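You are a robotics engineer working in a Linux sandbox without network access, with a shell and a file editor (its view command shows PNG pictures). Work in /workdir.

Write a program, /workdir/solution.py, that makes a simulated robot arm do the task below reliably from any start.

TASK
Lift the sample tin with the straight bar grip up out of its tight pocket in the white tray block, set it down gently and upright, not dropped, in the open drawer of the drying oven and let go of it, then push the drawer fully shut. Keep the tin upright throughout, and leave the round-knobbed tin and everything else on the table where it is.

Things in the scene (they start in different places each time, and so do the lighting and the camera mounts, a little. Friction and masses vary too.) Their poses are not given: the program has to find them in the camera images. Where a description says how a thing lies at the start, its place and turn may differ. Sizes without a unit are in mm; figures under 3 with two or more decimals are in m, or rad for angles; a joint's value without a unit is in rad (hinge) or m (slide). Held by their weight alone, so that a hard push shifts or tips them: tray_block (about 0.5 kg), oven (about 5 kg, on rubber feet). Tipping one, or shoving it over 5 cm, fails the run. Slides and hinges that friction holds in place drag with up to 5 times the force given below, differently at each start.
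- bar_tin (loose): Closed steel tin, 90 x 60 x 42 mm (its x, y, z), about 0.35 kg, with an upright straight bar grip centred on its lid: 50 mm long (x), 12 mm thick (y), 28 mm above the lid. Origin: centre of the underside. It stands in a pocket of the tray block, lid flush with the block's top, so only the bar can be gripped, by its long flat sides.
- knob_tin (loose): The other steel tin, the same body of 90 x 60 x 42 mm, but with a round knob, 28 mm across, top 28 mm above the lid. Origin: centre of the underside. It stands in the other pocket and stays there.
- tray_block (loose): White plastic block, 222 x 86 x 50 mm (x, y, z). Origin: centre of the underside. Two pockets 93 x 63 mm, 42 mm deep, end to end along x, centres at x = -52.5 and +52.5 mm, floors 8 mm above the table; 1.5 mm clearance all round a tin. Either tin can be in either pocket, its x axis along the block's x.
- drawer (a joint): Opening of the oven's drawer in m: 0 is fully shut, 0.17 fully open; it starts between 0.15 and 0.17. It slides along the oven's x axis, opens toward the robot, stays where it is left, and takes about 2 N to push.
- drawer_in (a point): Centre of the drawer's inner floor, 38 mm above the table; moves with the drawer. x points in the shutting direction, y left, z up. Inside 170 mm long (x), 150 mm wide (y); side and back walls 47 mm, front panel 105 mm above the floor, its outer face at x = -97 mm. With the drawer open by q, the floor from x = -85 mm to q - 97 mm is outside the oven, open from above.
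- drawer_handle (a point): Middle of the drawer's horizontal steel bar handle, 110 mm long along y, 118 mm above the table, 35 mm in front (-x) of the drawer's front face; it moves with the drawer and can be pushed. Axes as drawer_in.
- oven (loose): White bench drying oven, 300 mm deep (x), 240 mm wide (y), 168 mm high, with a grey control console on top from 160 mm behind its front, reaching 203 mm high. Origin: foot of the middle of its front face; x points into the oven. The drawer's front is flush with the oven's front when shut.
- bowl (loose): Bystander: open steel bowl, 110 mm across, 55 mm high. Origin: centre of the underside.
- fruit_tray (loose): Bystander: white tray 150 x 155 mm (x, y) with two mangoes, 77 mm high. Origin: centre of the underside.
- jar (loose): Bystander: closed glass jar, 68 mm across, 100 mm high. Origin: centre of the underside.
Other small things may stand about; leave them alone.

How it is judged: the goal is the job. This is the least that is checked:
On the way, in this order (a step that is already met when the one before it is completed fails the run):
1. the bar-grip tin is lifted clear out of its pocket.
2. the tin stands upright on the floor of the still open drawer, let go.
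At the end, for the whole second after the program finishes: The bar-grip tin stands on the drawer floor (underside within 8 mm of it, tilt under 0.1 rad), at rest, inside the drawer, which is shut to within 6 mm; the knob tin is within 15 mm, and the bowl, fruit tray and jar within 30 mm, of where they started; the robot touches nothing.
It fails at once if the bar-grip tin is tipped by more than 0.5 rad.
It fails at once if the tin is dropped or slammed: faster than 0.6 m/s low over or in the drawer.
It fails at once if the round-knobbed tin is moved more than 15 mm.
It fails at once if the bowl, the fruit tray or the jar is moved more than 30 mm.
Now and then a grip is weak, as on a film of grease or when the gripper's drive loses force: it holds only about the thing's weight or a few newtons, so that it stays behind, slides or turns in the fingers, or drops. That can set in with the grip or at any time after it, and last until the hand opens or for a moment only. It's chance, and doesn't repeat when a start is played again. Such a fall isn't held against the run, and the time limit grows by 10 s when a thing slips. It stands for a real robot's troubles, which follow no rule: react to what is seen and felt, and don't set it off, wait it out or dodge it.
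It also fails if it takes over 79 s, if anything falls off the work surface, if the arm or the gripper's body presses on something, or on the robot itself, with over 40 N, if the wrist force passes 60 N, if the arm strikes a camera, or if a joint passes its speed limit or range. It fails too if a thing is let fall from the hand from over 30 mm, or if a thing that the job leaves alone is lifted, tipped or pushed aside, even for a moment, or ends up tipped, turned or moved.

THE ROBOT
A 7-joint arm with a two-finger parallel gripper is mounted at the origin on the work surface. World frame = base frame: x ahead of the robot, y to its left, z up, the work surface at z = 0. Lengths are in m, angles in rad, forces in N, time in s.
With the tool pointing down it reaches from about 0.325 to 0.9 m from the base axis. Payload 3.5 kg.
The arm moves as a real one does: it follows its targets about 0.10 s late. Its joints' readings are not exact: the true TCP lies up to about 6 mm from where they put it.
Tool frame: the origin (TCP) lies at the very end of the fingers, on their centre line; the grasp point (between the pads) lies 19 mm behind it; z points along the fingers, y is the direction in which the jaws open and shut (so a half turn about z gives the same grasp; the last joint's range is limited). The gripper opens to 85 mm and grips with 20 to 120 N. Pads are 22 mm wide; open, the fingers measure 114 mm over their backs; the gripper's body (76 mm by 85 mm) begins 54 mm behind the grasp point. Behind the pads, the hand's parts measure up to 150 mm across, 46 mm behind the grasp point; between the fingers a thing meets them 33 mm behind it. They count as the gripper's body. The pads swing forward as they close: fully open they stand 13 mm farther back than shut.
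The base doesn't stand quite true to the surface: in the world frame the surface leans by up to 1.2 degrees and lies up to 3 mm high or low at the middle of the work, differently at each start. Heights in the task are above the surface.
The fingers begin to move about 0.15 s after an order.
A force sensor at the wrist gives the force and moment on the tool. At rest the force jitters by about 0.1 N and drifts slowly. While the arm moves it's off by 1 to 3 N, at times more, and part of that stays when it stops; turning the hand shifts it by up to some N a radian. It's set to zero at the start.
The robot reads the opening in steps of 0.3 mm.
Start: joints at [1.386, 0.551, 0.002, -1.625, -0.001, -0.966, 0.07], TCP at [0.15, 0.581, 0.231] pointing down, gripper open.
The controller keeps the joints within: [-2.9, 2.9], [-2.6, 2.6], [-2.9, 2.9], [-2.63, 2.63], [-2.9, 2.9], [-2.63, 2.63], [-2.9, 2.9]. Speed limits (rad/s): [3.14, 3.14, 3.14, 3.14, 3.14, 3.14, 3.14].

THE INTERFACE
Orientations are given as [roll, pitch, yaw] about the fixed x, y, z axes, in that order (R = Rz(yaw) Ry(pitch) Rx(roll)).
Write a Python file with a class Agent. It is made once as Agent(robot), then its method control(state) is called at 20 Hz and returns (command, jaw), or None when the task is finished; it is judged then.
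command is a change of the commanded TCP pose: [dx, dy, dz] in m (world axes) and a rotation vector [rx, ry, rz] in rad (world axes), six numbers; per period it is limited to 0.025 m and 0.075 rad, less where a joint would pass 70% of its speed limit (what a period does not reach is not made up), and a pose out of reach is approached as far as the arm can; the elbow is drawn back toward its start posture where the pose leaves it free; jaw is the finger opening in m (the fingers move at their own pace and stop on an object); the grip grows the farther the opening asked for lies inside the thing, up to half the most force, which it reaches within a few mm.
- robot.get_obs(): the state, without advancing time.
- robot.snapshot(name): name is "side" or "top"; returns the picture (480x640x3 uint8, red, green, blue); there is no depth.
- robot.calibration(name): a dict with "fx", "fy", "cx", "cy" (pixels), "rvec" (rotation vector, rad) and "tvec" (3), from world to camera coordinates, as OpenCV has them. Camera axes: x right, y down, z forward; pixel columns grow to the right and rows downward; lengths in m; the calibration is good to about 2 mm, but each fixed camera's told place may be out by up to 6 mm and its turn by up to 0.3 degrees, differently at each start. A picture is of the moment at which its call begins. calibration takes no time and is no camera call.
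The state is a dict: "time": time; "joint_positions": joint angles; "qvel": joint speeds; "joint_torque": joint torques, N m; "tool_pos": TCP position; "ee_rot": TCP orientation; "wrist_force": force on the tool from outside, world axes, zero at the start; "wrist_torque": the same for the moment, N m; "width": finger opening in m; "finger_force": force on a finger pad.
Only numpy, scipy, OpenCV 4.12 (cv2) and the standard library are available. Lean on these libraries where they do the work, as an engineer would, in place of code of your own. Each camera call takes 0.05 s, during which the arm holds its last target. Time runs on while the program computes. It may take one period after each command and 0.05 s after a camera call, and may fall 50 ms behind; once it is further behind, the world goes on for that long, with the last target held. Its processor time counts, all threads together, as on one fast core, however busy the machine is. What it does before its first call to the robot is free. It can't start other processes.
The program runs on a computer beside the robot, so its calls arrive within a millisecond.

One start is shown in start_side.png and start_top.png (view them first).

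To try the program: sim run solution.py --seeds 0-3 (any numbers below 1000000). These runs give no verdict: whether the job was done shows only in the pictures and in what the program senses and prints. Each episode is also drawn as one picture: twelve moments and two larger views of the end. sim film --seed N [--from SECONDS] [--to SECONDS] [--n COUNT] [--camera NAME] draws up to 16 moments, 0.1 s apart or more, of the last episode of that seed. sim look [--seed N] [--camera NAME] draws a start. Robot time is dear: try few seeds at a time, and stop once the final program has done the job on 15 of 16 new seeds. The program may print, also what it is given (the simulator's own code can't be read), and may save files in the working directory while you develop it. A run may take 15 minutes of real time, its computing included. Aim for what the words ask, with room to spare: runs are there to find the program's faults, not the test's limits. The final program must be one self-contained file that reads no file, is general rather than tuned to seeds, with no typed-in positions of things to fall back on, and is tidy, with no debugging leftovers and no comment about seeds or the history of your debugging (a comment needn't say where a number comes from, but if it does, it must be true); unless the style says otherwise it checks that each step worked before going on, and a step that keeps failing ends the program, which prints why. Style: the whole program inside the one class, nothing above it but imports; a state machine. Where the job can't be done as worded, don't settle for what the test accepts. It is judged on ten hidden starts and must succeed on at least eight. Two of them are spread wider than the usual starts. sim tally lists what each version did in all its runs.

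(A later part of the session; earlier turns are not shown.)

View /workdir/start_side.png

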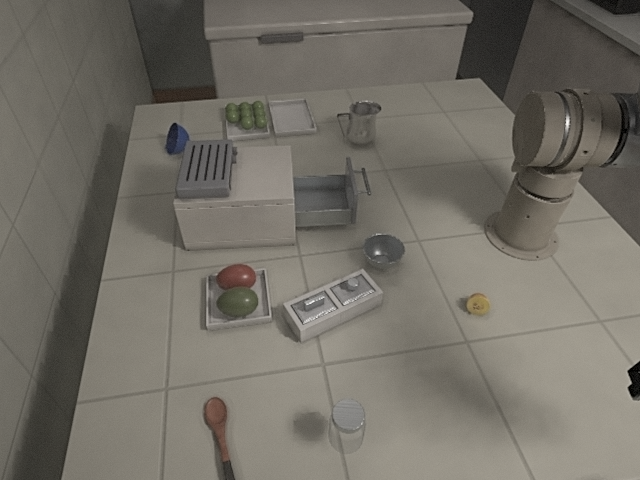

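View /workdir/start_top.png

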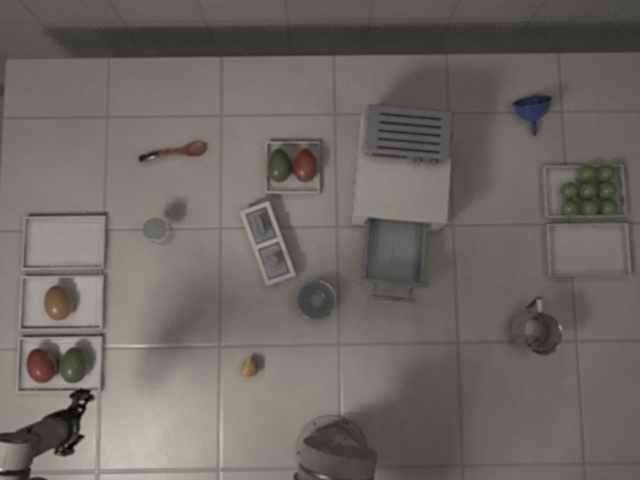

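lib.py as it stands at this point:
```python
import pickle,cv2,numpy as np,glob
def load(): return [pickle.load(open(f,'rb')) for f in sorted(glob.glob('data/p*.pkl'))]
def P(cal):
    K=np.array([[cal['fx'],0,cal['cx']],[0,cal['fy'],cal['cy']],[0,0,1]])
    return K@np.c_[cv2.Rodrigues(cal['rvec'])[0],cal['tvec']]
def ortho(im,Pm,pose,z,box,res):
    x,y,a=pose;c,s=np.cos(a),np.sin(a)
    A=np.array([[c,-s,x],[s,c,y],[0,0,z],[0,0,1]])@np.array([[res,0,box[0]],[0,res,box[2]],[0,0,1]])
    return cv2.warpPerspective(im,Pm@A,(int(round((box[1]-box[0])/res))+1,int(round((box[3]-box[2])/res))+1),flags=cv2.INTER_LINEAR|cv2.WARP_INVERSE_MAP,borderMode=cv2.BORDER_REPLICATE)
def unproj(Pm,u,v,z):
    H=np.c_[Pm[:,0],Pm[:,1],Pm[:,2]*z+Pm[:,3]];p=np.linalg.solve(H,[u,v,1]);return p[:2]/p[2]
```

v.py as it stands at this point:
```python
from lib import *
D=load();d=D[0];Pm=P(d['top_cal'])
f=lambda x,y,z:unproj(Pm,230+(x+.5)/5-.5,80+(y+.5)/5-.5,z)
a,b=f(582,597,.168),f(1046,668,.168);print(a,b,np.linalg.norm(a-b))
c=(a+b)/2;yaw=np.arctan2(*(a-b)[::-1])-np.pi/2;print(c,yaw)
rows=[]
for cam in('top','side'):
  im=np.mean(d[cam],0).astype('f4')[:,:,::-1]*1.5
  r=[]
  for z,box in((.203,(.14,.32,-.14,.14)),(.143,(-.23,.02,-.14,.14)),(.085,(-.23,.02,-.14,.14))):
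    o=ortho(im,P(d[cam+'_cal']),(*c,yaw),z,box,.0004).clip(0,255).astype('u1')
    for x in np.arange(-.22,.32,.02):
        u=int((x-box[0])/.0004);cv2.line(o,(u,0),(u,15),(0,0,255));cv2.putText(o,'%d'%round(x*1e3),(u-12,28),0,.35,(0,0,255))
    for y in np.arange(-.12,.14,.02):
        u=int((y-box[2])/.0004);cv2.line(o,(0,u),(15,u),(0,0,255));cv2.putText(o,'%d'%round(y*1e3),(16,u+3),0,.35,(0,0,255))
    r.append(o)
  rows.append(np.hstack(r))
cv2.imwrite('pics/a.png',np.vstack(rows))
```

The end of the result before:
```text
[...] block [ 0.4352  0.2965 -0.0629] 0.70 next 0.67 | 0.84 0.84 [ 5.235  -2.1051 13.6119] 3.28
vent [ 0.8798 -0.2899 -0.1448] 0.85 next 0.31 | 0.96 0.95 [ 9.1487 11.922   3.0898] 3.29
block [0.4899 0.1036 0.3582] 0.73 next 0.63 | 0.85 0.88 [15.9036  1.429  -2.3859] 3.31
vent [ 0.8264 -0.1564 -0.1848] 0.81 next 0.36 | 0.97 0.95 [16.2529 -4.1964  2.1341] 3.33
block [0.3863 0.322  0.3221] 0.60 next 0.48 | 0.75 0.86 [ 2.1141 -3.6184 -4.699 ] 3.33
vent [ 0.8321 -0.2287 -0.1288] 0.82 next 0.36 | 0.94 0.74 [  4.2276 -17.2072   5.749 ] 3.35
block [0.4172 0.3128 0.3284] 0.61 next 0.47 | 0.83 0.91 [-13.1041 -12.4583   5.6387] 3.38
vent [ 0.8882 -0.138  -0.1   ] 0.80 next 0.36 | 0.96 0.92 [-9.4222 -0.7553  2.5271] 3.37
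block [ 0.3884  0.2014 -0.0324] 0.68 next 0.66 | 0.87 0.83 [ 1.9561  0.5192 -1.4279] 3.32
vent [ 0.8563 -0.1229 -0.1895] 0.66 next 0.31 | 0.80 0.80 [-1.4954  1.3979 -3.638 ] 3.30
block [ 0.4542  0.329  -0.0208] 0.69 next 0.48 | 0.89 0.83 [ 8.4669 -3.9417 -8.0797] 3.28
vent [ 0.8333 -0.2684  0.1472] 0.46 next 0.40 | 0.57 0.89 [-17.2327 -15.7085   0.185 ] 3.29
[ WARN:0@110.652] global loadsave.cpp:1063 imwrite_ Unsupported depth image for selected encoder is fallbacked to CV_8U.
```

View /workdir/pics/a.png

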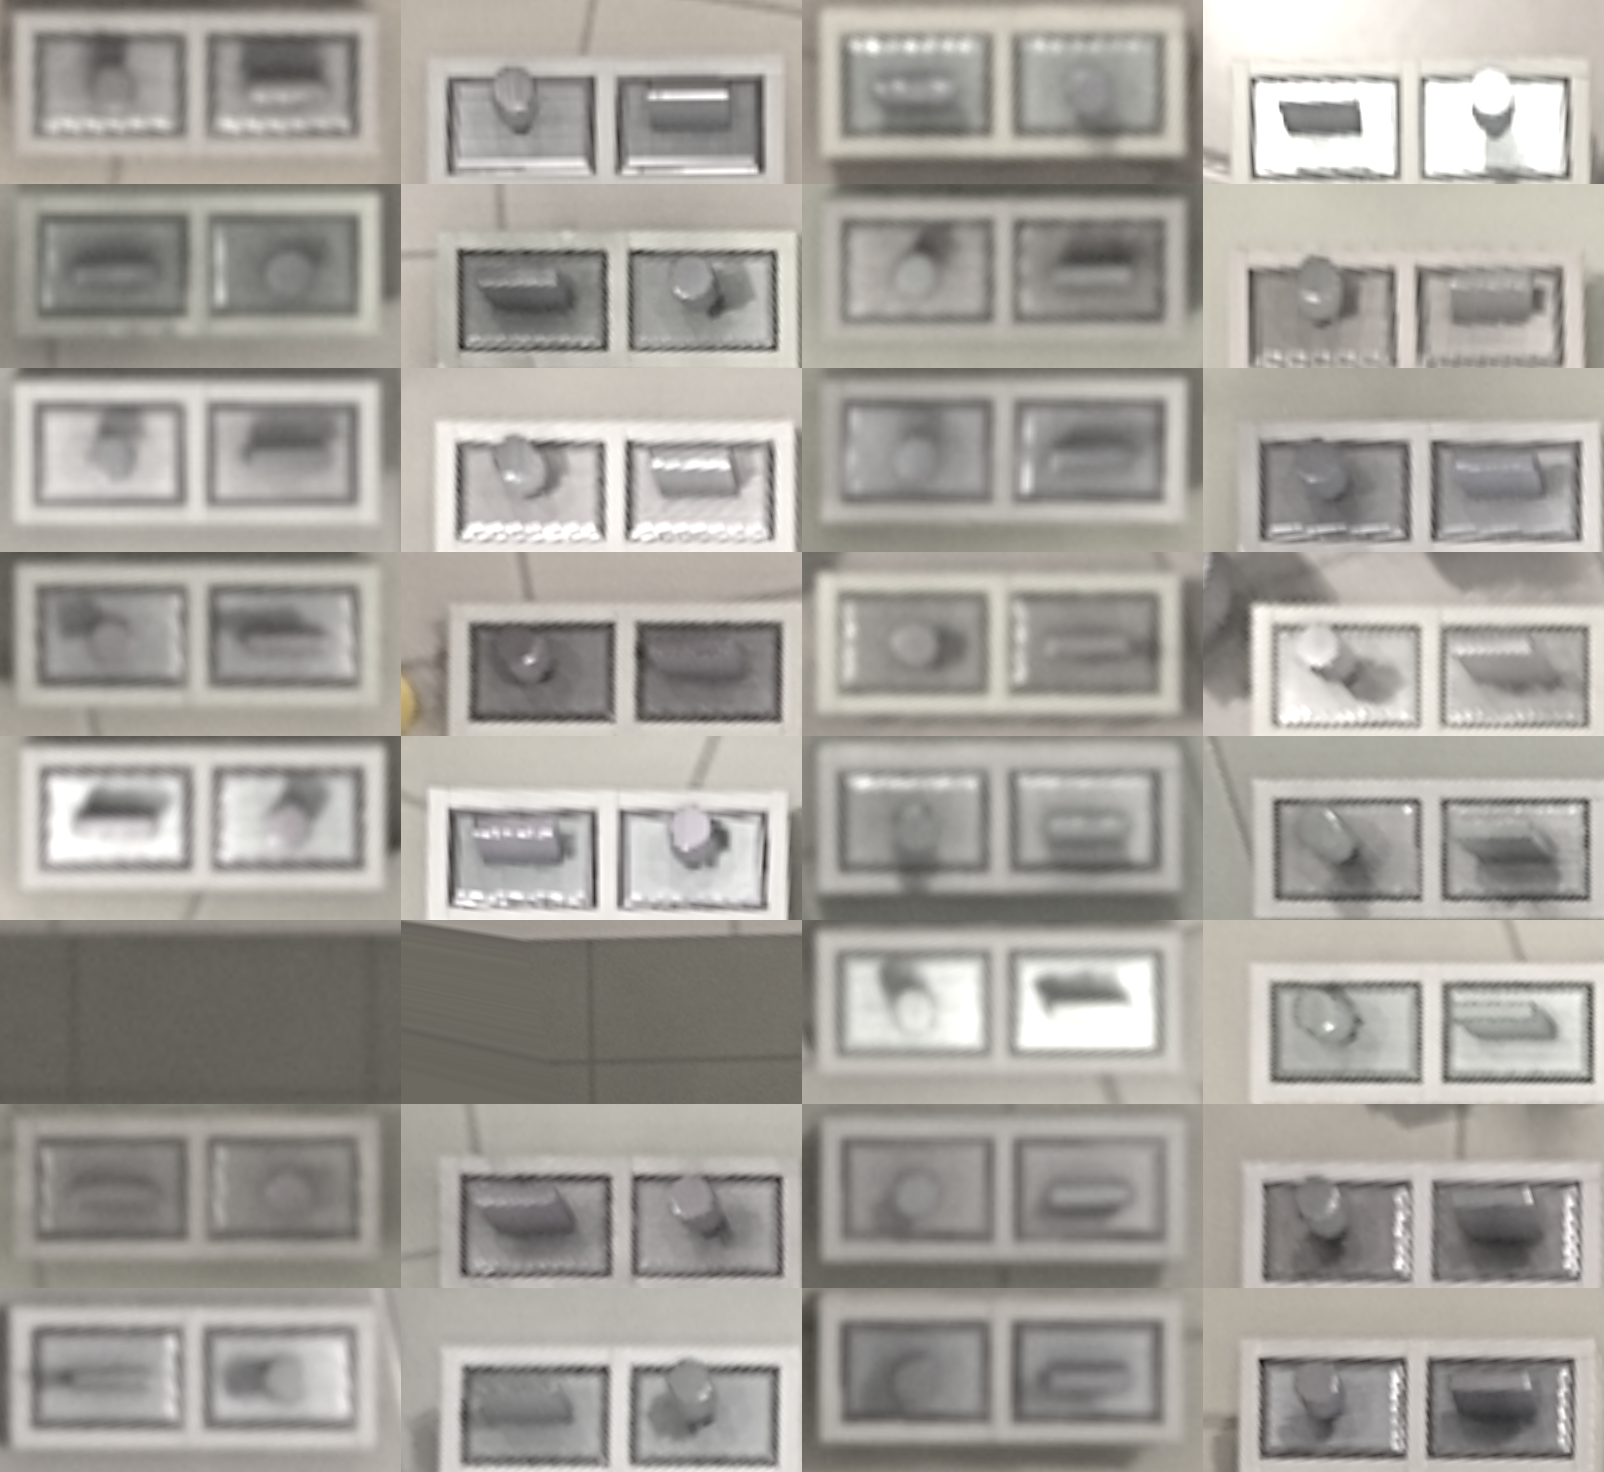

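```bash
cd /workdir; cat > v.py <<'E'
from lib import *
D=load();R=pickle.load(open('data/R.pk','rb'));t=[]
for d,r in zip(D,R):
    t.append(ortho(np.mean(d['top'],0).astype('f4')[:,:,::-1]*1.4,P(d['top_cal']),r['vent']['top'],.203,(-.45,.1,-.14,.14),.0013).clip(0,255).astype('u1'))
cv2.imwrite('pics/a.png',np.vstack([np.hstack(t[i:i+4]) for i in range(0,16,4)]))
E
python3 v.py
```

View /workdir/pics/a.png

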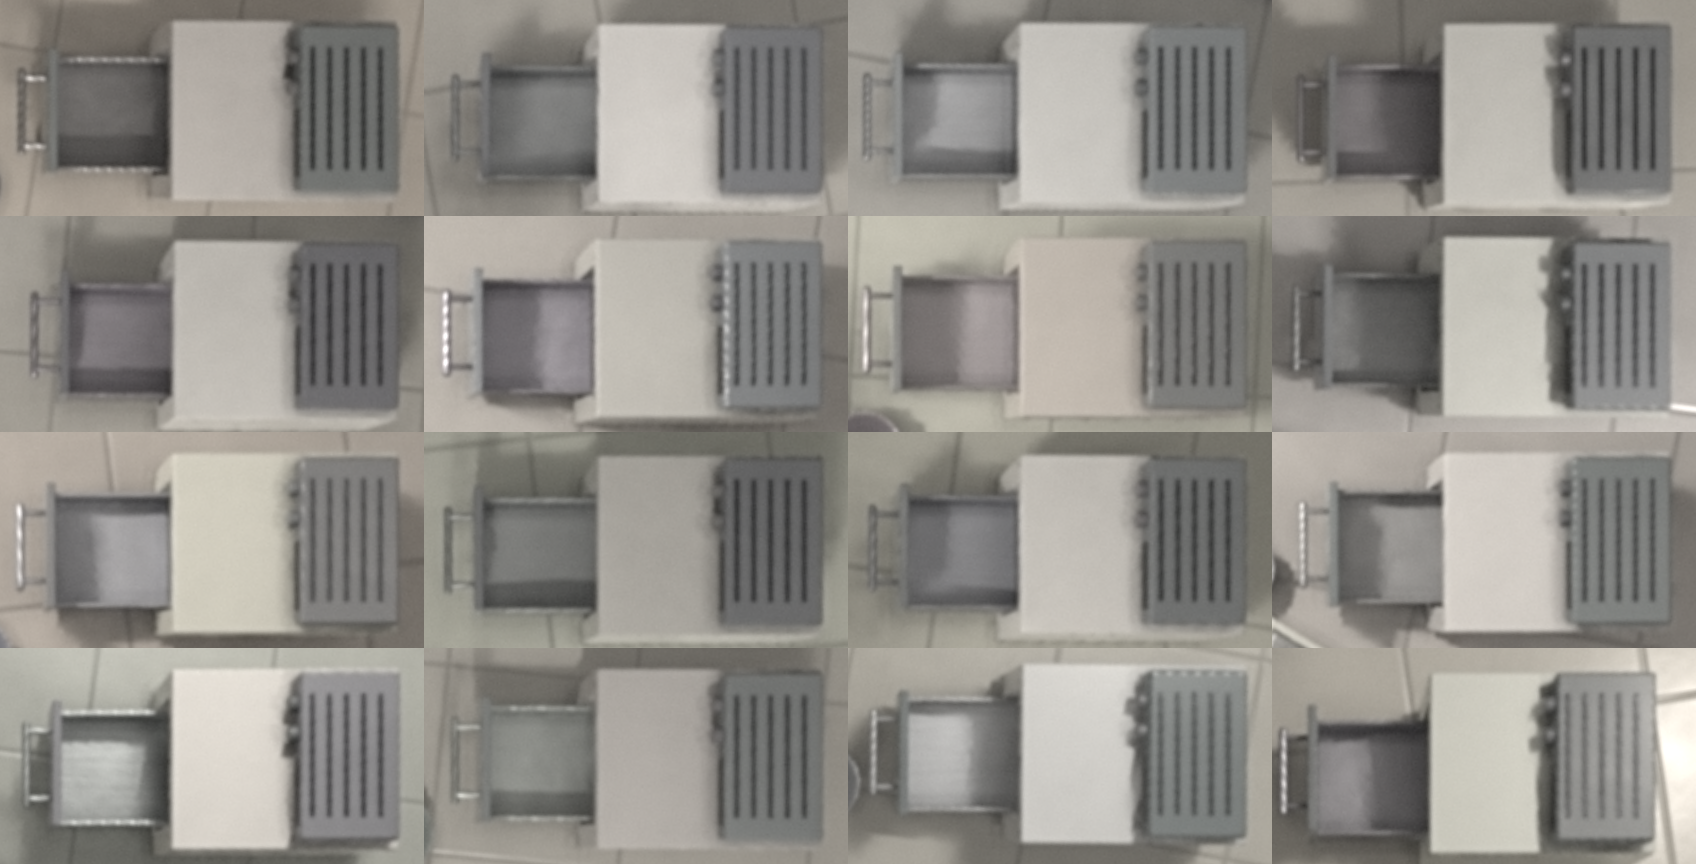

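```bash
cd /workdir; cat > per2.py <<'E'
from lib import *
import time
cv2.setNumThreads(1)
# line: (axis it runs along, place across, from, to, height, kind)
def outline(cx,hx,hy,z,kind):
    return [(0,s*hy,cx-hx,cx+hx,z,kind) for s in(-1,1)]+[(1,cx+s*hx,-hy,hy,z,kind) for s in(-1,1)]
BLOCK=outline(-.0525,.045,.030,.05,'dark')+outline(.0525,.045,.030,.05,'dark')+outline(0,.111,.043,.05,'edge')
OVEN=[(1,.176+.022*k,-.078,.078,.203,'dark') for k in range(5)]+[(1,0,-.07,0,.168,'rise'),(1,0,0,.07,.168,'rise'),(1,0,-.12,-.085,.168,'edge'),(1,0,.085,.12,.168,'edge'),(0,-.12,0,.15,.168,'edge'),(0,.12,0,.15,.168,'edge'),(0,-.108,.165,.28,.203,'edge'),(0,.108,.165,.28,.203,'edge'),(1,.286,-.1,.1,.203,'edge')]
def score_map(view,lines,pose,reach,res):
    im,Pm=view
    n=int(round(reach/res));d=max(1,int(round(.0035/res)));size=2*n+1
    total=np.zeros((size,size),'f4');c,s=np.cos(pose[2]),np.sin(pose[2])
    for z in {l[4] for l in lines}:
        L=[l for l in lines if l[4]==z]
        ends=np.array([(e,l[1]) if l[0]==0 else (l[1],e) for l in L for e in l[2:4]])
        lo=np.round(ends.min(0)/res).astype(int)-n-d-1;hi=np.round(ends.max(0)/res).astype(int)+n+d+2
        A=np.array([[c,-s,pose[0]],[s,c,pose[1]],[0,0,z],[0,0,1]])@np.array([[res,0,lo[0]*res],[0,res,lo[1]*res],[0,0,1]])
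        o=cv2.warpPerspective(im,Pm@A,tuple(int(k) for k in hi-lo),flags=cv2.INTER_LINEAR|cv2.WARP_INVERSE_MAP,borderMode=cv2.BORDER_REPLICATE)
        means={}
        for ax,at,a,b,_,kind in L:
            k=int(round((b-a)/res/2))*2+1
            if (ax,k) not in means: means[ax,k]=cv2.blur(o,(k,1) if ax==0 else (1,k))
            mid=np.array([(a+b)/2,at] if ax==0 else [at,(a+b)/2]);u,v=np.round(mid/res).astype(int)-lo-n
            du,dv=(0,d) if ax==0 else (d,0)
            m,on,p=(means[ax,k][v+j*dv:v+j*dv+size,u+j*du:u+j*du+size] for j in(-1,0,1))
            r=(m+p)/2-on if kind=='dark' else p-m if kind=='rise' else abs(p-m)
            total+=r/(abs(r)+(.1 if kind=='dark' else .25))
    return total/len(lines)
def scan(views,lines,pose,turns,reach,res):
    out=[]
    for t in turns:
        a=pose[2]+t
        m=sum(score_map(v,lines,(pose[0],pose[1],a),reach,res) for v in views)/len(views)
        _,b,_,uv=cv2.minMaxLoc(m);dx,dy=(np.array(uv)-m.shape[0]//2)*res
        out.append((b,np.array([pose[0]+np.cos(a)*dx-np.sin(a)*dy,pose[1]+np.sin(a)*dx+np.cos(a)*dy,a])))
    return sorted(out,key=lambda k:-k[0])
def find(V,lines,turns):
    c=scan([V['top']],lines,(.6,0,0),turns,.5,.003);keep=[]
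    for b,p in c:
        if all(np.hypot(*(p-q)[:2])>.015 for q in keep): keep.append(p)
    out=[]
    for p in keep[:5]:
        s1,p1=scan([V['top']],lines,p,np.arange(-2,3)*.02,.006,.0015)[0]
        s2,p2=scan([V['side']],lines,p1,[0],.03,.0015)[0]
        out.append((s1+s2,s1,s2,p1,p2))
    out.sort(key=lambda k:-k[0]);_,s1,s2,p1,p2=out[0]
    s1,p1=scan([V['top']],lines,p1,np.arange(-4,5)*.006,.003,.00075)[0]
    s2,p2=scan([V['side']],lines,p2,np.arange(-3,4)*.01,.003,.00075)[0]
    return p1,p2,s1,s2,out[1][0]/2 if len(out)>1 else 0
def gray(ims): return np.log(np.mean(ims,(0,3)).astype('f4')+10)
def at(p,x,y=0): return p+[np.cos(p[2])*x-np.sin(p[2])*y,np.sin(p[2])*x+np.cos(p[2])*y,0]
if __name__=='__main__':
  D=load();R=pickle.load(open('data/R.pk','rb'));O=[]
  np.set_printoptions(precision=1,suppress=True,linewidth=200)
  for d,r in zip(D,R):
    V={c:(gray(d[c]),P(d[c+'_cal'])) for c in('top','side')};o={}
    for name,L,turns,off in(('block',BLOCK,np.arange(-1.55,1.6,.05),0),('vent',OVEN,np.arange(-1,1.01,.05),.22)):
        t=time.time();p1,p2,s1,s2,nx=find(V,L,turns);o[name]=dict(top=p1,side=p2)
        print(name,p1*1e3,'%.2f %.2f next %.2f'%(s1,s2,nx),(at(p1,off)-r[name]['top'])*1e3,(at(p2,off)-r[name]['side'])*1e3,'%.2f'%(time.time()-t))
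    O.append(o)
  pickle.dump(O,open('data/O.pk','wb'))
E
python3 per2.py
```

```text
block [ 541.8  180.9 -180. ] 0.55 0.54 next 0.19 [-0.3  0.7  3.2] [-0.5  0.6 -1.1] 0.55
vent [ 660.  -150.2 -164. ] 0.60 0.61 next 0.35 [0.6 2.7 6.6] [ 1.5  5.7 11.6] 0.56
block [508.9 378.4  36. ] 0.51 0.70 next 0.23 [ 0.4 -0.7 -3.3] [0.4 0.1 1.2] 0.51
vent [ 653.3 -164.4  186. ] 0.51 0.61 next 0.26 [-1.4  4.2  9.3] [-0.5  3.3 10.9] 0.55
block [521.2 201.7  28. ] 0.58 0.65 next 0.20 [-0.2  0.1 -1.4] [0.2 0.2 1.3] 0.53
vent [ 617.8 -266.9 -194. ] 0.54 0.61 next 0.22 [0.1 3.8 7.3] [1.1 3.1 9. ] 0.59
block [414.6 257.8 188. ] 0.55 0.46 next 0.24 [ 0.4 -0.2 -0.7] [15.1  3.4  3.9] 0.56
vent [ 679.6 -194.3   36. ] 0.60 0.64 next 0.32 [-0.7  5.7  3.9] [-0.1  9.  -0.1] 0.57
block [ 442.1  297.9 -364. ] 0.61 0.68 next 0.35 [-0.  -0.4  2.8] [ 0.5 -0.1  4.1] 0.54
vent [ 600.3 -297.8  -94. ] 0.53 0.58 next 0.30 [-0.   1.7  2.3] [ 1.4  5.4 -2.1] 0.62
block [425.  372.9 294. ] 0.54 0.74 next 0.21 [-724.6 -113.8 1866.2] [-721.4  -71.1 1846.5] 0.62
vent [ 663.4 -244.  -176. ] 0.49 0.66 next 0.41 [-0.5 -1.1 -6.7] [ 0.2  4.5 14.2] 0.65
block [486.9 261.3 144. ] 0.50 0.69 next 0.18 [ 0.3 -0.5 -2.6] [0.1 0.5 2.7] 0.62
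vent [ 609.4 -143.1  -44. ] 0.42 0.61 next 0.31 [-1.   0.9  4.9] [-1.   4.   0.2] 0.73
block [559.6 106.6 242. ] 0.58 0.62 next 0.21 [0.6 0.3 1.4] [ 0.6  0.2 -1.2] 0.77
vent [ 689.2 -132.6 -106. ] 0.60 0.69 next 0.41 [-0.1  3.5  9.5] [ 1.3  6.1 14. ] 0.70
block [ 473.3  275.5 -314. ] 0.57 0.68 next 0.21 [ 0.4 -0.5 -0.1] [0.4 0.3 1. ] 0.59
vent [ 639.3 -106.1  108. ] 0.52 0.61 next 0.18 [-0.3 -1.2 -7.3] [-0.3  1.9  4.7] 0.63
block [ 447.4  174.4 -386. ] 0.53 0.51 next 0.36 [-0.3  0.2 -3.4] [-0.1  0.8  0.8] 0.60
vent [ 648.5 -204.7  108. ] 0.53 0.47 next 0.41 [-0. -0. -2.] [  0.4  -2.3 -15.3] 0.69
block [435.4 296.6 -64. ] 0.52 0.64 next 0.18 [ 0.2  0.1 -1.1] [ 0.1  0.3 -0.7] 0.61
vent [ 661.9 -258.1 -144. ] 0.51 0.59 next 0.27 [-0.2  0.1  0.8] [ 0.8  5.  11.7] 0.80
block [489.6 103.4 362. ] 0.53 0.70 next 0.19 [-0.3 -0.2  3.8] [-0.1  0.2  4.2] 0.59
vent [ 609.6 -115.2 -194. ] 0.54 0.61 next 0.23 [-0.9 -1.2 -9.2] [0.6 4.  2.6] 0.66
block [386.6 322.1 322. ] 0.57 0.70 next 0.22 [ 0.3  0.2 -0.1] [ 0.3 -0.3  2.6] 0.62
vent [ 613.8 -201.9 -126. ] 0.61 0.56 next 0.22 [-0.1 -0.8  2.8] [-0.8  2.2  3. ] 0.64
block [417.2 312.6 324. ] 0.58 0.67 next 0.41 [ 0.  -0.2 -4.4] [-0.1 -0.2 -4. ] 0.65
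vent [ 669.1 -114.7  -94. ] 0.53 0.55 next 0.33 [0.  2.6 6. ] [1.2 4.4 7.5] 0.71
block [388.6 201.3 -36. ] 0.53 0.63 next 0.22 [ 0.2 -0.1 -3.6] [-0.2  0.8 -6.2] 0.69
vent [ 639.4  -85.2 -192. ] 0.56 0.53 next 0.34 [-1.  -4.3 -2.5] [ 1.7  5.1 23.1] 0.72
block [454.5 329.3 -20. ] 0.51 0.68 next 0.21 [0.3 0.2 0.8] [-0.   0.3 -1.2] 0.64
vent [ 593.8 -305.1  150. ] 0.53 0.61 next 0.37 [-22.   -3.8   2.8] [ 0.3  3.6 -7.4] 0.68
```

```bash
cd /workdir; python3 - <<'E'
s=open('per2.py').read()
s=s.replace("""def outline(cx,hx,hy,z,kind):
    return [(0,s*hy,cx-hx,cx+hx,z,kind) for s in(-1,1)]+[(1,cx+s*hx,-hy,hy,z,kind) for s in(-1,1)]""","""def outline(cx,hx,hy,z,kind):
    k=lambda s:kind if kind!='rim' else 'rise' if s>0 else 'fall'
    return [(0,s*hy,cx-hx,cx+hx,z,k(s)) for s in(-1,1)]+[(1,cx+s*hx,-hy,hy,z,k(s)) for s in(-1,1)]""")
s=s.replace("+outline(0,.111,.043,.05,'edge')","+outline(0,.111,.043,.05,'edge')+outline(-.0525,.048,.033,.05,'rim')+outline(.0525,.048,.033,.05,'rim')")
s=s.replace("p-m if kind=='rise' else","p-m if kind=='rise' else m-p if kind=='fall' else")
s=s.replace("(0,-.108,.165,.28,.203,'edge'),(0,.108,.165,.28,.203,'edge')","(0,-.08,.17,.27,.203,'fall'),(0,.08,.17,.27,.203,'rise')")
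open('per2.py','w').write(s)
E
python3 per2.py
cat > v.py <<'E'
from per2 import *
D=load();O=pickle.load(open('data/O.pk','rb'))
np.set_printoptions(precision=2,suppress=True,linewidth=200)
truth=[1,-1,1,1,-1,-1,-1,-1,-1,1,1,1,1,1,1,1]
BAR=[(0,s*.006,a,b,z,'edge') for s in(-1,1) for z in(.05,.078) for a,b in((-.025,-.013),(.013,.025))]
BAR2=[(0,s*.006,-.025,.025,z,'edge') for s in(-1,1) for z in(.05,.078)]
DR=[(1,x,-.08,.08,.143,'edge') for x in(0,.012)]+[(1,x,-.05,.05,.118,'edge') for x in(-.04,-.03)]+[(0,y,.0,.012,.143,'edge') for y in(-.085,.085)]
for d,o,t in zip(D,O,truth):
    V={c:(gray(d[c]),P(d[c+'_cal'])) for c in('top','side')}
    r=[[score_map(V[c],B,at(o['block'][c],s*.0525),.0015,.00075).max() for s in(t,-t)] for B in(BAR,BAR2) for c in V]
    q=[]
    for c in V:
        m=score_map(V[c],DR,at(o['vent'][c],-.09),.11,.001)[106:115].max(0);q.append(m)
    m=q[0]+q[1]
    print(np.array(r).ravel(),np.array([a-b for a,b in r]),'q',[200-k.argmax() for k in(*q,m)],m.max()/2,m[190:].max()/2)
E
python3 v.py
```

```text
block [ 541.8  180.9 -180. ] 0.57 0.56 next 0.30 [-0.3  0.7  3.2] [-0.5  0.6 -1.1] 1.19
vent [ 659.9 -150.9 -170. ] 0.59 0.61 next 0.45 [0.3 0.6 0.6] [1.  2.  1.6] 0.76
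block [508.9 378.4  36. ] 0.53 0.72 next 0.20 [ 0.4 -0.7 -3.3] [0.4 0.1 1.2] 1.02
vent [ 653.7 -166.6  180. ] 0.51 0.64 next 0.44 [-0.7  0.7  3.3] [ 0.2 -0.3  0.9] 0.70
block [521.2 201.7  28. ] 0.59 0.64 next 0.24 [-0.2  0.1 -1.4] [0.2 0.2 1.3] 0.87
vent [ 617.5 -268.3 -200. ] 0.55 0.65 next 0.39 [-0.4  1.   1.3] [ 0.5  0.2 -1. ] 0.66
block [414.6 257.8 188. ] 0.57 0.56 next 0.26 [ 0.4 -0.2 -0.7] [-0.3  0.3  3.9] 0.83
vent [ 679.7 -195.    24. ] 0.59 0.62 next 0.49 [-0.5  2.3 -8.1] [ 0.1  2.3 -0.1] 0.65
block [ 442.1  297.9 -370. ] 0.61 0.68 next 0.36 [-0.  -0.4 -3.2] [ 0.5 -0.1  4.1] 0.82
vent [ 600.3 -297.8  -94. ] 0.53 0.60 next 0.36 [-0.   1.7  2.3] [ 1.   1.7 -2.1] 0.66
block [425.  372.9 294. ] 0.57 0.73 next 0.17 [-724.6 -113.8 1866.2] [-721.4  -71.1 1846.5] 0.81
vent [ 663.3 -243.9 -170. ] 0.49 0.67 next 0.46 [-0.3  0.2 -0.7] [0.3 0.7 4.2] 0.64
block [486.9 261.3 144. ] 0.52 0.69 next 0.30 [ 0.3 -0.5 -2.6] [0.1 0.5 2.7] 0.79
vent [ 609.3 -143.9  -44. ] 0.43 0.62 next 0.32 [-1.   0.1  4.9] [-1.1  1.   0.2] 0.62
block [559.6 106.6 242. ] 0.58 0.65 next 0.32 [0.6 0.3 1.4] [ 0.6  0.2 -1.2] 0.79
vent [ 689.3 -132.6 -114. ] 0.59 0.66 next 0.50 [-0.3  1.7  1.5] [1.1 3.1 4. ] 0.63
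block [ 473.3  275.5 -314. ] 0.58 0.64 next 0.24 [ 0.4 -0.5 -0.1] [0.4 0.3 1. ] 0.80
vent [ 639.3 -106.1  114. ] 0.50 0.61 next 0.23 [-0.4  0.1 -1.3] [-0.1 -0.3 -5.3] 0.66
block [ 447.4  174.4 -386. ] 0.55 0.55 next 0.28 [-0.3  0.2 -3.4] [-0.1  0.8  0.8] 0.79
vent [ 648.4 -203.9  108. ] 0.54 0.49 next 0.42 [-0.1  0.7 -2. ] [  0.3  -0.8 -15.3] 0.62
block [435.4 296.6 -64. ] 0.53 0.66 next 0.24 [ 0.2  0.1 -1.1] [ 0.1  0.3 -0.7] 0.78
vent [ 661.9 -258.1 -144. ] 0.52 0.60 next 0.26 [-0.2  0.1  0.8] [ 0.2  1.2 11.7] 0.62
block [489.6 103.4 362. ] 0.55 0.66 next 0.20 [-0.3 -0.2  3.8] [-0.1  0.2  4.2] 0.82
vent [ 609.6 -115.2 -186. ] 0.52 0.59 next 0.22 [-0.6  0.5 -1.2] [ 0.2  1.5 -7.4] 0.64
block [386.6 322.1 322. ] 0.56 0.70 next 0.23 [ 0.3  0.2 -0.1] [ 0.3 -0.3  2.6] 0.82
vent [ 613.8 -201.9 -126. ] 0.59 0.52 next 0.24 [-0.1 -0.8  2.8] [-0.9  0.8 -7. ] 0.62
block [417.2 312.6 324. ] 0.53 0.68 next 0.34 [ 0.  -0.2 -4.4] [-0.1 -0.2 -4. ] 0.79
vent [ 669.1 -114.7 -100. ] 0.54 0.59 next 0.32 [-0.1  1.3  0. ] [0.9 1.4 7.5] 0.63
block [388.6 201.3 -36. ] 0.54 0.64 next 0.22 [ 0.2 -0.1 -3.6] [-0.2  0.8 -6.2] 0.79
vent [ 639.4  -85.2 -186. ] 0.54 0.51 next 0.34 [-0.7 -3.   3.5] [ 1.3  2.9 13.1] 0.63
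block [454.5 329.3 -20. ] 0.55 0.69 next 0.18 [0.3 0.2 0.8] [-0.   0.3 -1.2] 0.85
vent [ 594.4 -304.3  150. ] 0.48 0.62 next 0.38 [-21.4  -2.9   2.8] [  0.7   0.7 -17.4] 0.64
[0.38 0.14 0.53 0.23 0.42 0.2  0.53 0.21] [0.24 0.3  0.22 0.32] q [np.int64(10), np.int64(159), np.int64(160)] 0.4235695 0.28586358
[0.33 0.15 0.45 0.28 0.37 0.14 0.48 0.26] [0.18 0.17 0.23 0.22] q [np.int64(8), np.int64(157), np.int64(156)] 0.4078226 0.28738064
[0.38 0.14 0.47 0.28 0.4  0.2  0.49 0.3 ] [0.24 0.19 0.2  0.19] q [np.int64(8), np.int64(163), np.int64(164)] 0.33618966 0.23844168
[0.31 0.17 0.35 0.21 0.3  0.17 0.34 0.27] [0.14 0.14 0.12 0.07] q [np.int64(9), np.int64(152), np.int64(12)] 0.326518 0.30126947
[0.51 0.2  0.48 0.28 0.51 0.26 0.49 0.24] [0.31 0.2  0.25 0.25] q [np.int64(147), np.int64(148), np.int64(148)] 0.43534708 0.25016427
[0.23 0.15 0.6  0.29 0.21 0.11 0.63 0.32] [0.08 0.31 0.1  0.31] q [np.int64(156), np.int64(160), np.int64(161)] 0.44780004 0.3092393
[0.2  0.09 0.48 0.33 0.21 0.1  0.47 0.38] [0.11 0.15 0.11 0.1 ] q [np.int64(171), np.int64(170), np.int64(170)] 0.51267874 0.27385002
[0.3  0.2  0.36 0.27 0.29 0.18 0.35 0.25] [0.1  0.09 0.11 0.1 ] q [np.int64(154), np.int64(157), np.int64(155)] 0.421894 0.28924298
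[0.37 0.08 0.62 0.31 0.4  0.08 0.63 0.38] [0.29 0.31 0.32 0.25] q [np.int64(168), np.int64(168), np.int64(168)] 0.48190865 0.28127658
[0.42 0.21 0.45 0.28 0.48 0.23 0.45 0.32] [0.21 0.17 0.25 0.12] q [np.int64(164), np.int64(160), np.int64(162)] 0.43053818 0.21322468
[0.3  0.1  0.41 0.26 0.27 0.14 0.41 0.24] [0.2  0.15 0.14 0.17] q [np.int64(7), np.int64(157), np.int64(157)] 0.37017292 0.26406404
[0.29 0.18 0.48 0.39 0.33 0.1  0.47 0.39] [0.11 0.09 0.23 0.08] q [np.int64(152), np.int64(149), np.int64(151)] 0.421604 0.26114598
[0.34 0.1  0.4  0.21 0.37 0.07 0.4  0.21] [0.24 0.19 0.3  0.18] q [np.int64(158), np.int64(158), np.int64(158)] 0.42067307 0.31151798
[0.4  0.2  0.38 0.13 0.41 0.25 0.38 0.12] [0.2  0.26 0.16 0.26] q [np.int64(9), np.int64(153), np.int64(153)] 0.35043436 0.2263703
[0.34 0.12 0.42 0.21 0.39 0.13 0.44 0.25] [0.22 0.21 0.26 0.19] q [np.int64(160), np.int64(160), np.int64(160)] 0.47011626 0.29073787
[0.28 0.11 0.48 0.28 0.3  0.05 0.47 0.31] [0.17 0.19 0.25 0.16] q [np.int64(161), np.int64(158), np.int64(159)] 0.3837072 0.3219537
```

```bash
cd /workdir; cat > solution.py <<'E'
import cv2
import numpy as np
from scipy.spatial.transform import Rotation


class Agent:
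    """Moves the bar-grip tin from its pocket into the oven's drawer and shuts the drawer."""

    PERIOD = 0.05
    CAMERAS = ("top", "side")

    TIN_HEIGHT = 0.042
    BAR_HEIGHT = 0.028
    BAR_THICKNESS = 0.012
    POCKET_X = 0.0525
    POCKET_FLOOR = 0.008
    BLOCK_TOP = 0.050
    DRAWER_FLOOR = 0.038
    HANDLE_Z = 0.118

    TRAVEL_Z = 0.24
    CARRY_Z = 0.12
    JAW_WIDE = 0.056
    TIP_GAP = 0.003

    def __init__(self, robot):
        cv2.setNumThreads(1)
        self.robot = robot
        self.obs = None
        self.state = "survey"
        self.steps = self.survey()
        self.block_model = self.outline(0, 0.111, 0.043, self.BLOCK_TOP, "edge")
        for x in (-self.POCKET_X, self.POCKET_X):
            self.block_model += self.outline(x, 0.045, 0.030, self.BLOCK_TOP, "dark")
            self.block_model += self.outline(x, 0.048, 0.033, self.BLOCK_TOP, "rim")
        self.oven_model = (
            [(1, 0.176 + 0.022 * k, -0.078, 0.078, 0.203, "dark") for k in range(5)]
            + [(0, -0.08, 0.17, 0.27, 0.203, "fall"), (0, 0.08, 0.17, 0.27, 0.203, "rise"),
               (1, 0.286, -0.1, 0.1, 0.203, "edge"),
               (1, 0, -0.07, 0, 0.168, "rise"), (1, 0, 0, 0.07, 0.168, "rise"),
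               (1, 0, -0.12, -0.085, 0.168, "edge"), (1, 0, 0.085, 0.12, 0.168, "edge"),
               (0, -0.12, 0, 0.15, 0.168, "edge"), (0, 0.12, 0, 0.15, 0.168, "edge")])
        self.bar_model = [(0, y, a, b, z, "edge") for y in (-0.006, 0.006) for z in (0.05, 0.078)
                          for a, b in ((-0.025, -0.013), (0.013, 0.025))]

    def control(self, state):
        if self.obs is None:
            self.home = np.array(state["tool_pos"])
            self.home_yaw = state["ee_rot"][2]
            self.pos, self.yaw, self.jaw = self.home.copy(), self.home_yaw, state["width"]
            self.trim_pos, self.trim_rot = np.zeros(3), Rotation.identity()
            self.sent_pos, self.sent_rot = self.home.copy(), Rotation.from_euler("xyz", state["ee_rot"])
        self.obs = state
        while True:
            try:
                next(self.steps)
                break
            except StopIteration as end:
                self.state = end.value
                if self.state is None:
                    return None
                self.steps = getattr(self, self.state)()
        pos, rot = self.pos + self.trim_pos, self.trim_rot * self.down(self.yaw)
        command = np.r_[pos - self.sent_pos, (rot * self.sent_rot.inv()).as_rotvec()]
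        self.sent_pos, self.sent_rot = pos, rot
        return command, self.jaw

    def survey(self):
        views = self.look()
        self.block_seen = self.find(views, self.block_model, np.arange(-1.55, 1.6, 0.05))
        self.oven_seen = self.find(views, self.oven_model, np.arange(-1, 1.01, 0.05))
        self.block = self.fuse(views, self.block_seen, 0.05)
        self.oven = self.fuse(views, self.oven_seen, 0.19)
        bar = [sum(self.score_map(views[c], self.bar_model, self.shifted(self.block_seen[c], x), 0.0015, 0.00075).max()
                   for c in views) for x in (-self.POCKET_X, self.POCKET_X)]
        self.tin = self.shifted(self.block, self.POCKET_X * np.sign(bar[1] - bar[0]))
        self.tin_z = self.POCKET_FLOOR
        print(self.block, self.oven, bar)
        yield
        return "approach"

    def approach(self):
        self.jaw = self.JAW_WIDE
        yield from self.move([*self.tin[:2], self.TRAVEL_Z - 0.04], self.tin[2], 0.3, arc=True)
        yield from self.move([*self.tin[:2], self.tin_z + self.TIN_HEIGHT + 0.045], speed=0.15)
        yield from self.settle()
        return "touch"

    def touch(self):
        lid = self.tin_z + self.TIN_HEIGHT
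        yield from self.move([*self.pos[:2], lid + 0.012], speed=0.05)
        hit = yield from self.feel([0, 0, -1], 0.04, 0.012, 3.0)
        print("lid", hit)
        self.lid_z = hit[2]
        yield from self.move([*self.pos[:2], hit[2] + 0.0045 + self.TIP_GAP], speed=0.03)
        yield from self.settle()
        return "centre"

    def centre(self):
        across = np.array([-np.sin(self.yaw), np.cos(self.yaw), 0])
        rest = yield from self.mean_force()
        while self.obs["width"] > self.BAR_THICKNESS + 0.002:
            push = (self.obs["wrist_force"] - rest) @ across
            if abs(push) > 0.7:
                offset = -np.sign(push) * (self.obs["width"] - self.BAR_THICKNESS) / 2
                print("offset", offset)
                self.jaw = self.obs["width"] + 0.002
                yield from self.move(self.pos + offset * across, speed=0.03)
                yield from self.settle()
                break
            self.jaw -= 0.016 * self.PERIOD
            yield
        return "grip"

    def grip(self):
        while self.jaw > 0:
            self.jaw = max(0, self.jaw - 0.03 * self.PERIOD)
            yield
        yield from self.wait(0.5)
        return "lift"

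    def lift(self):
        self.hang = self.pos[2] - (self.lid_z + 0.0045) + self.TIN_HEIGHT
        self.z_error = self.lid_z + 0.0045 - self.tin_z - self.TIN_HEIGHT
        yield from self.move(self.pos + [0, 0, 0.05], speed=0.025)
        yield from self.move([*self.pos[:2], self.CARRY_Z + self.hang + self.z_error], speed=0.1)
        yield from self.wait(0.5)
        return "carry"

    def carry(self):
        spot = self.shifted(self.oven, -0.073)
        via = self.shifted(self.oven, -0.073, 0.18)
        yield from self.move([*via[:2], self.pos[2]], spot[2], 0.15)
        yield from self.move([*spot[:2], self.pos[2]], speed=0.15)
        yield from self.settle()
        return "set_down"

    def set_down(self):
        yield from self.move([*self.pos[:2], self.DRAWER_FLOOR + self.hang + self.z_error + 0.03], speed=0.08)
        hit = yield from self.feel([0, 0, -1], 0.06, 0.015, 5.0)
        print("floor", hit, self.DRAWER_FLOOR + self.hang + self.z_error)
        yield from self.wait(0.3)
        self.jaw = 0.045
        yield from self.wait(0.8)
        yield from self.move([*self.pos[:2], self.TRAVEL_Z], speed=0.15)
        return "inspect"

    def inspect(self):
        yield from self.move(self.home, self.home_yaw, 0.35, arc=True)
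        yield from self.wait(0.2)
        self.look()
        return "push"

    def push(self):
        self.jaw = 0.01
        start = self.shifted(self.oven, -0.17 - 0.051 - 0.025)
        yield from self.move([*start[:2], self.TRAVEL_Z], start[2], 0.35, arc=True)
        yield from self.move([*start[:2], 0.102], speed=0.15)
        yield from self.settle()
        near = self.shifted(self.oven, -0.051 - 0.02)
        yield from self.move([*near[:2], 0.102], speed=0.06)
        ahead = np.array([np.cos(near[2]), np.sin(near[2]), 0])
        hit = yield from self.feel(ahead, 0.04, 0.012, 14.0)
        print("stop", (hit[:2] - self.oven[:2]) @ ahead[:2])
        yield from self.move(self.pos - 0.03 * ahead, speed=0.08)
        yield from self.move([*self.pos[:2], self.TRAVEL_Z], speed=0.15)
        yield from self.move(self.home, self.home_yaw, 0.35, arc=True)
        yield from self.wait(0.2)
        self.look()
        return None

    @staticmethod
    def down(yaw):
        return Rotation.from_euler("xyz", [np.pi, 0, yaw])

    def wait(self, seconds):
        for _ in range(round(seconds / self.PERIOD)):
            yield

    def mean_force(self):
        readings = []
        for _ in range(4):
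            yield
            readings.append(self.obs["wrist_force"])
        return np.mean(readings, axis=0)

    def move(self, goal, yaw=None, speed=0.1, arc=False):
        a, b = np.r_[self.pos, self.yaw], np.r_[goal, self.yaw if yaw is None else yaw]
        seconds = max(np.linalg.norm((b - a)[:3]) / speed, abs(b[3] - a[3]) / 0.7, 0.3)
        if arc:
            for p in (a, b):
                p[:2] = np.hypot(p[0], p[1]), np.arctan2(p[1], p[0])
        count = int(np.ceil(seconds / self.PERIOD))
        for k in range(1, count + 1):
            p = a + (b - a) * (1 - np.cos(np.pi * k / count)) / 2
            if arc:
                p[:2] = p[0] * np.cos(p[1]), p[0] * np.sin(p[1])
            self.pos, self.yaw = p[:3], p[3]
            yield

    def settle(self):
        yield from self.wait(0.25)
        for _ in range(20):
            off = self.pos - self.obs["tool_pos"]
            twist = (self.down(self.yaw) * Rotation.from_euler("xyz", self.obs["ee_rot"]).inv()).as_rotvec()
            if np.linalg.norm(off) < 0.0005 and np.linalg.norm(twist) < 0.003:
                break
            self.trim_pos = self.trim_pos + 0.2 * off
            self.trim_rot = Rotation.from_rotvec(0.2 * twist) * self.trim_rot
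            yield

    def feel(self, direction, distance, speed, limit):
        direction = np.asarray(direction, float)
        rest = yield from self.mean_force()
        for _ in range(int(distance / speed / self.PERIOD)):
            self.pos = self.pos + direction * speed * self.PERIOD
            yield
            if (rest - self.obs["wrist_force"]) @ direction > limit:
                return np.array(self.obs["tool_pos"])
        return None

    @staticmethod
    def shifted(pose, x, y=0.0):
        c, s = np.cos(pose[2]), np.sin(pose[2])
        return np.asarray(pose) + [c * x - s * y, s * x + c * y, 0]

    @staticmethod
    def outline(x, half_x, half_y, z, kind):
        low, high = ("fall", "rise") if kind == "rim" else (kind, kind)
        return [(0, -half_y, x - half_x, x + half_x, z, low), (0, half_y, x - half_x, x + half_x, z, high),
                (1, x - half_x, -half_y, half_y, z, low), (1, x + half_x, -half_y, half_y, z, high)]

    def look(self):
        views = {}
        for name in self.CAMERAS:
            grey = np.mean([cv2.cvtColor(self.robot.snapshot(name), cv2.COLOR_RGB2GRAY) for _ in range(3)], axis=0)
            cal = self.robot.calibration(name)
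            lens = np.array([[cal["fx"], 0, cal["cx"]], [0, cal["fy"], cal["cy"]], [0, 0, 1]])
            mount = np.c_[Rotation.from_rotvec(np.array(cal["rvec"])).as_matrix(), cal["tvec"]]
            views[name] = np.log(grey + 10).astype(np.float32), lens @ mount
        return views

    @staticmethod
    def score_map(view, model, pose, reach, cell):
        image, projection = view
        n, gap = round(reach / cell), max(1, round(0.0035 / cell))
        size = 2 * n + 1
        total = np.zeros((size, size), np.float32)
        c, s = np.cos(pose[2]), np.sin(pose[2])
        for z in sorted({line[4] for line in model}):
            lines = [line for line in model if line[4] == z]
            ends = np.array([(at, end) if axis else (end, at) for axis, at, *span, _, _ in lines for end in span])
            low = np.round(ends.min(0) / cell).astype(int) - n - gap - 1
            high = np.round(ends.max(0) / cell).astype(int) + n + gap + 2
            plane = (np.array([[c, -s, pose[0]], [s, c, pose[1]], [0, 0, z], [0, 0, 1]])
                     @ np.array([[cell, 0, low[0] * cell], [0, cell, low[1] * cell], [0, 0, 1]]))
            flat = cv2.warpPerspective(image, projection @ plane, (high - low).tolist(),
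                                       flags=cv2.INTER_LINEAR | cv2.WARP_INVERSE_MAP,
                                       borderMode=cv2.BORDER_REPLICATE)
            smeared = {}
            for axis, at, start, end, _, kind in lines:
                length, middle = 2 * round((end - start) / cell / 2) + 1, (start + end) / 2
                kernel, centre, (du, dv) = (((1, length), (at, middle), (gap, 0)) if axis
                                            else ((length, 1), (middle, at), (0, gap)))
                if kernel not in smeared:
                    smeared[kernel] = cv2.blur(flat, kernel)
                u, v = np.round(np.array(centre) / cell).astype(int) - low - n
                before, on, after = (smeared[kernel][v + k * dv:, u + k * du:][:size, :size] for k in (-1, 0, 1))
                if kind in ("dark", "line"):
                    contrast, typical = (before + after) / 2 - on, 0.1
                else:
                    contrast, typical = (before - after if kind == "fall" else after - before), 0.25
                strength = np.abs(contrast)
                total += (strength if kind in ("edge", "line") else contrast) / (strength + typical)
        return total / len(model)

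    def scan(self, views, model, pose, turns, reach, cell):
        fits = []
        for turn in turns:
            turned = np.add(pose, [0, 0, turn])
            scores = sum(self.score_map(view, model, turned, reach, cell) for view in views) / len(views)
            _, best, _, place = cv2.minMaxLoc(scores)
            fits.append((best, self.shifted(turned, *(np.array(place) - len(scores) // 2) * cell)))
        return sorted(fits, key=lambda fit: -fit[0])

    def find(self, views, model, turns):
        top, side = [views["top"]], [views["side"]]
        guesses = []
        for _, pose in self.scan(top, model, (0.6, 0, 0), turns, 0.5, 0.003):
            if all(np.linalg.norm((pose - other)[:2]) > 0.015 for other in guesses):
                guesses.append(pose)
        pairs = []
        for pose in guesses[:5]:
            top_score, top_pose = self.scan(top, model, pose, np.arange(-2, 3) * 0.02, 0.006, 0.0015)[0]
            side_score, side_pose = self.scan(side, model, top_pose, [0], 0.03, 0.0015)[0]
            pairs.append(((top_score + side_score) / 2, top_pose, side_pose))
        score, top_pose, side_pose = max(pairs, key=lambda pair: pair[0])
        if score < 0.35:
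            return None
        return {"top": self.scan(top, model, top_pose, np.arange(-4, 5) * 0.006, 0.003, 0.00075)[0][1],
                "side": self.scan(side, model, side_pose, np.arange(-3, 4) * 0.01, 0.003, 0.00075)[0][1]}

    @staticmethod
    def fuse(views, seen, z):
        weight = np.diag([0, 0, 1.5])
        total = weight @ [0, 0, z]
        for name, (_, projection) in views.items():
            point = np.r_[seen[name][:2], z]
            ray = point + np.linalg.solve(projection[:, :3], projection[:, 3])
            across = np.eye(3) - np.outer(ray, ray) / (ray @ ray)
            weight, total = weight + across, total + across @ point
        return np.r_[np.linalg.solve(weight, total)[:2], 0.75 * seen["top"][2] + 0.25 * seen["side"][2]]
E
cat > wrap.py <<'E'

import pickle as _pk, time as _t
_Base=Agent
class Agent(_Base):
    def __init__(s,r):
        super().__init__(r); s._log=[]; s._views=[]; s._id='%d'%(_t.time_ns()//1000%10**10); s._last=None; print('ID',s._id)
    def look(s):
        v=super().look(); s._views.append((s.state,s.obs['time'],v)); s._save(); return v
    def _save(s):
        _pk.dump(dict(log=s._log,views=s._views,attr={k:v for k,v in vars(s).items() if isinstance(v,(np.ndarray,float)) or k.endswith('seen')}),open('logs/%s.pk'%s._id,'wb'))
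    def control(s,st):
        o=super().control(st)
        if s.state!=s._last:
            print('%.1f %s'%(st['time'],s.state),end='; '); s._last=s.state; s._save()
        s._log.append((s.state,dict(st),s.pos.copy(),s.trim_pos.copy(),s.jaw,s.yaw))
        if o is None: s._save()
        return o
E
mkdir -p logs; cat solution.py wrap.py > dev.py; time sim run dev.py --seeds 0-1
```

```text
seed 0: ran (42.48 s, 1.07 s of it while the program computed)
  peaks (forces smoothed over 0.04 s; joint_speed as a share of its limit): {'wrist_N': 24.82, 'joint_speed': 0.25}
  printed:
    ID 4414204545
    [0.5204458  0.20205393 0.031     ] [ 0.61759673 -0.26647743 -0.1975    ] [np.float32(0.42040694), np.float32(0.8565279)]
    0.0 survey; 1.4 approach; 4.5 touch; lid [0.57275592 0.20349218 0.04926583]
    7.3 centre; offset 0.0039415000000000006
    10.6 grip; 11.8 lift; 15.1 carry; 18.6 set_down; floor [ 0.54581364 -0.25292993  0.08244228] 0.08676583403299701
    24.1 inspect; 27.0 push; stop -0.05356590274033108
    40.8 None; 
seed 1: ran (45.97 s, 1.47 s of it while the program computed)
  peaks (forces smoothed over 0.04 s; joint_speed as a share of its limit): {'wrist_N': 23.08, 'joint_speed': 0.25}
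  printed:
    ID 4414755003
    [0.51125031 0.37517758 0.0395    ] [ 0.65630515 -0.16735623  0.18      ] [np.float32(0.76665115), np.float32(0.43535358)]
    0.0 survey; 1.7 approach; 4.8 touch; lid [0.45873089 0.37280599 0.04590353]
    7.9 centre; offset 0.007648500000000001
    10.8 grip; 12.3 lift; 15.5 carry; 19.9 set_down; floor None 0.08340353389561314
    27.2 inspect; 29.9 push; stop -0.05397812915385466
    44.3 None; 
seed 0 drawn, picture: /workdir/pics/film_18_0.png
seed 1 drawn, picture: /workdir/pics/film_18_1.png
2 run

real	2m4.512s
user	0m0.043s
sys	0m0.036s
```

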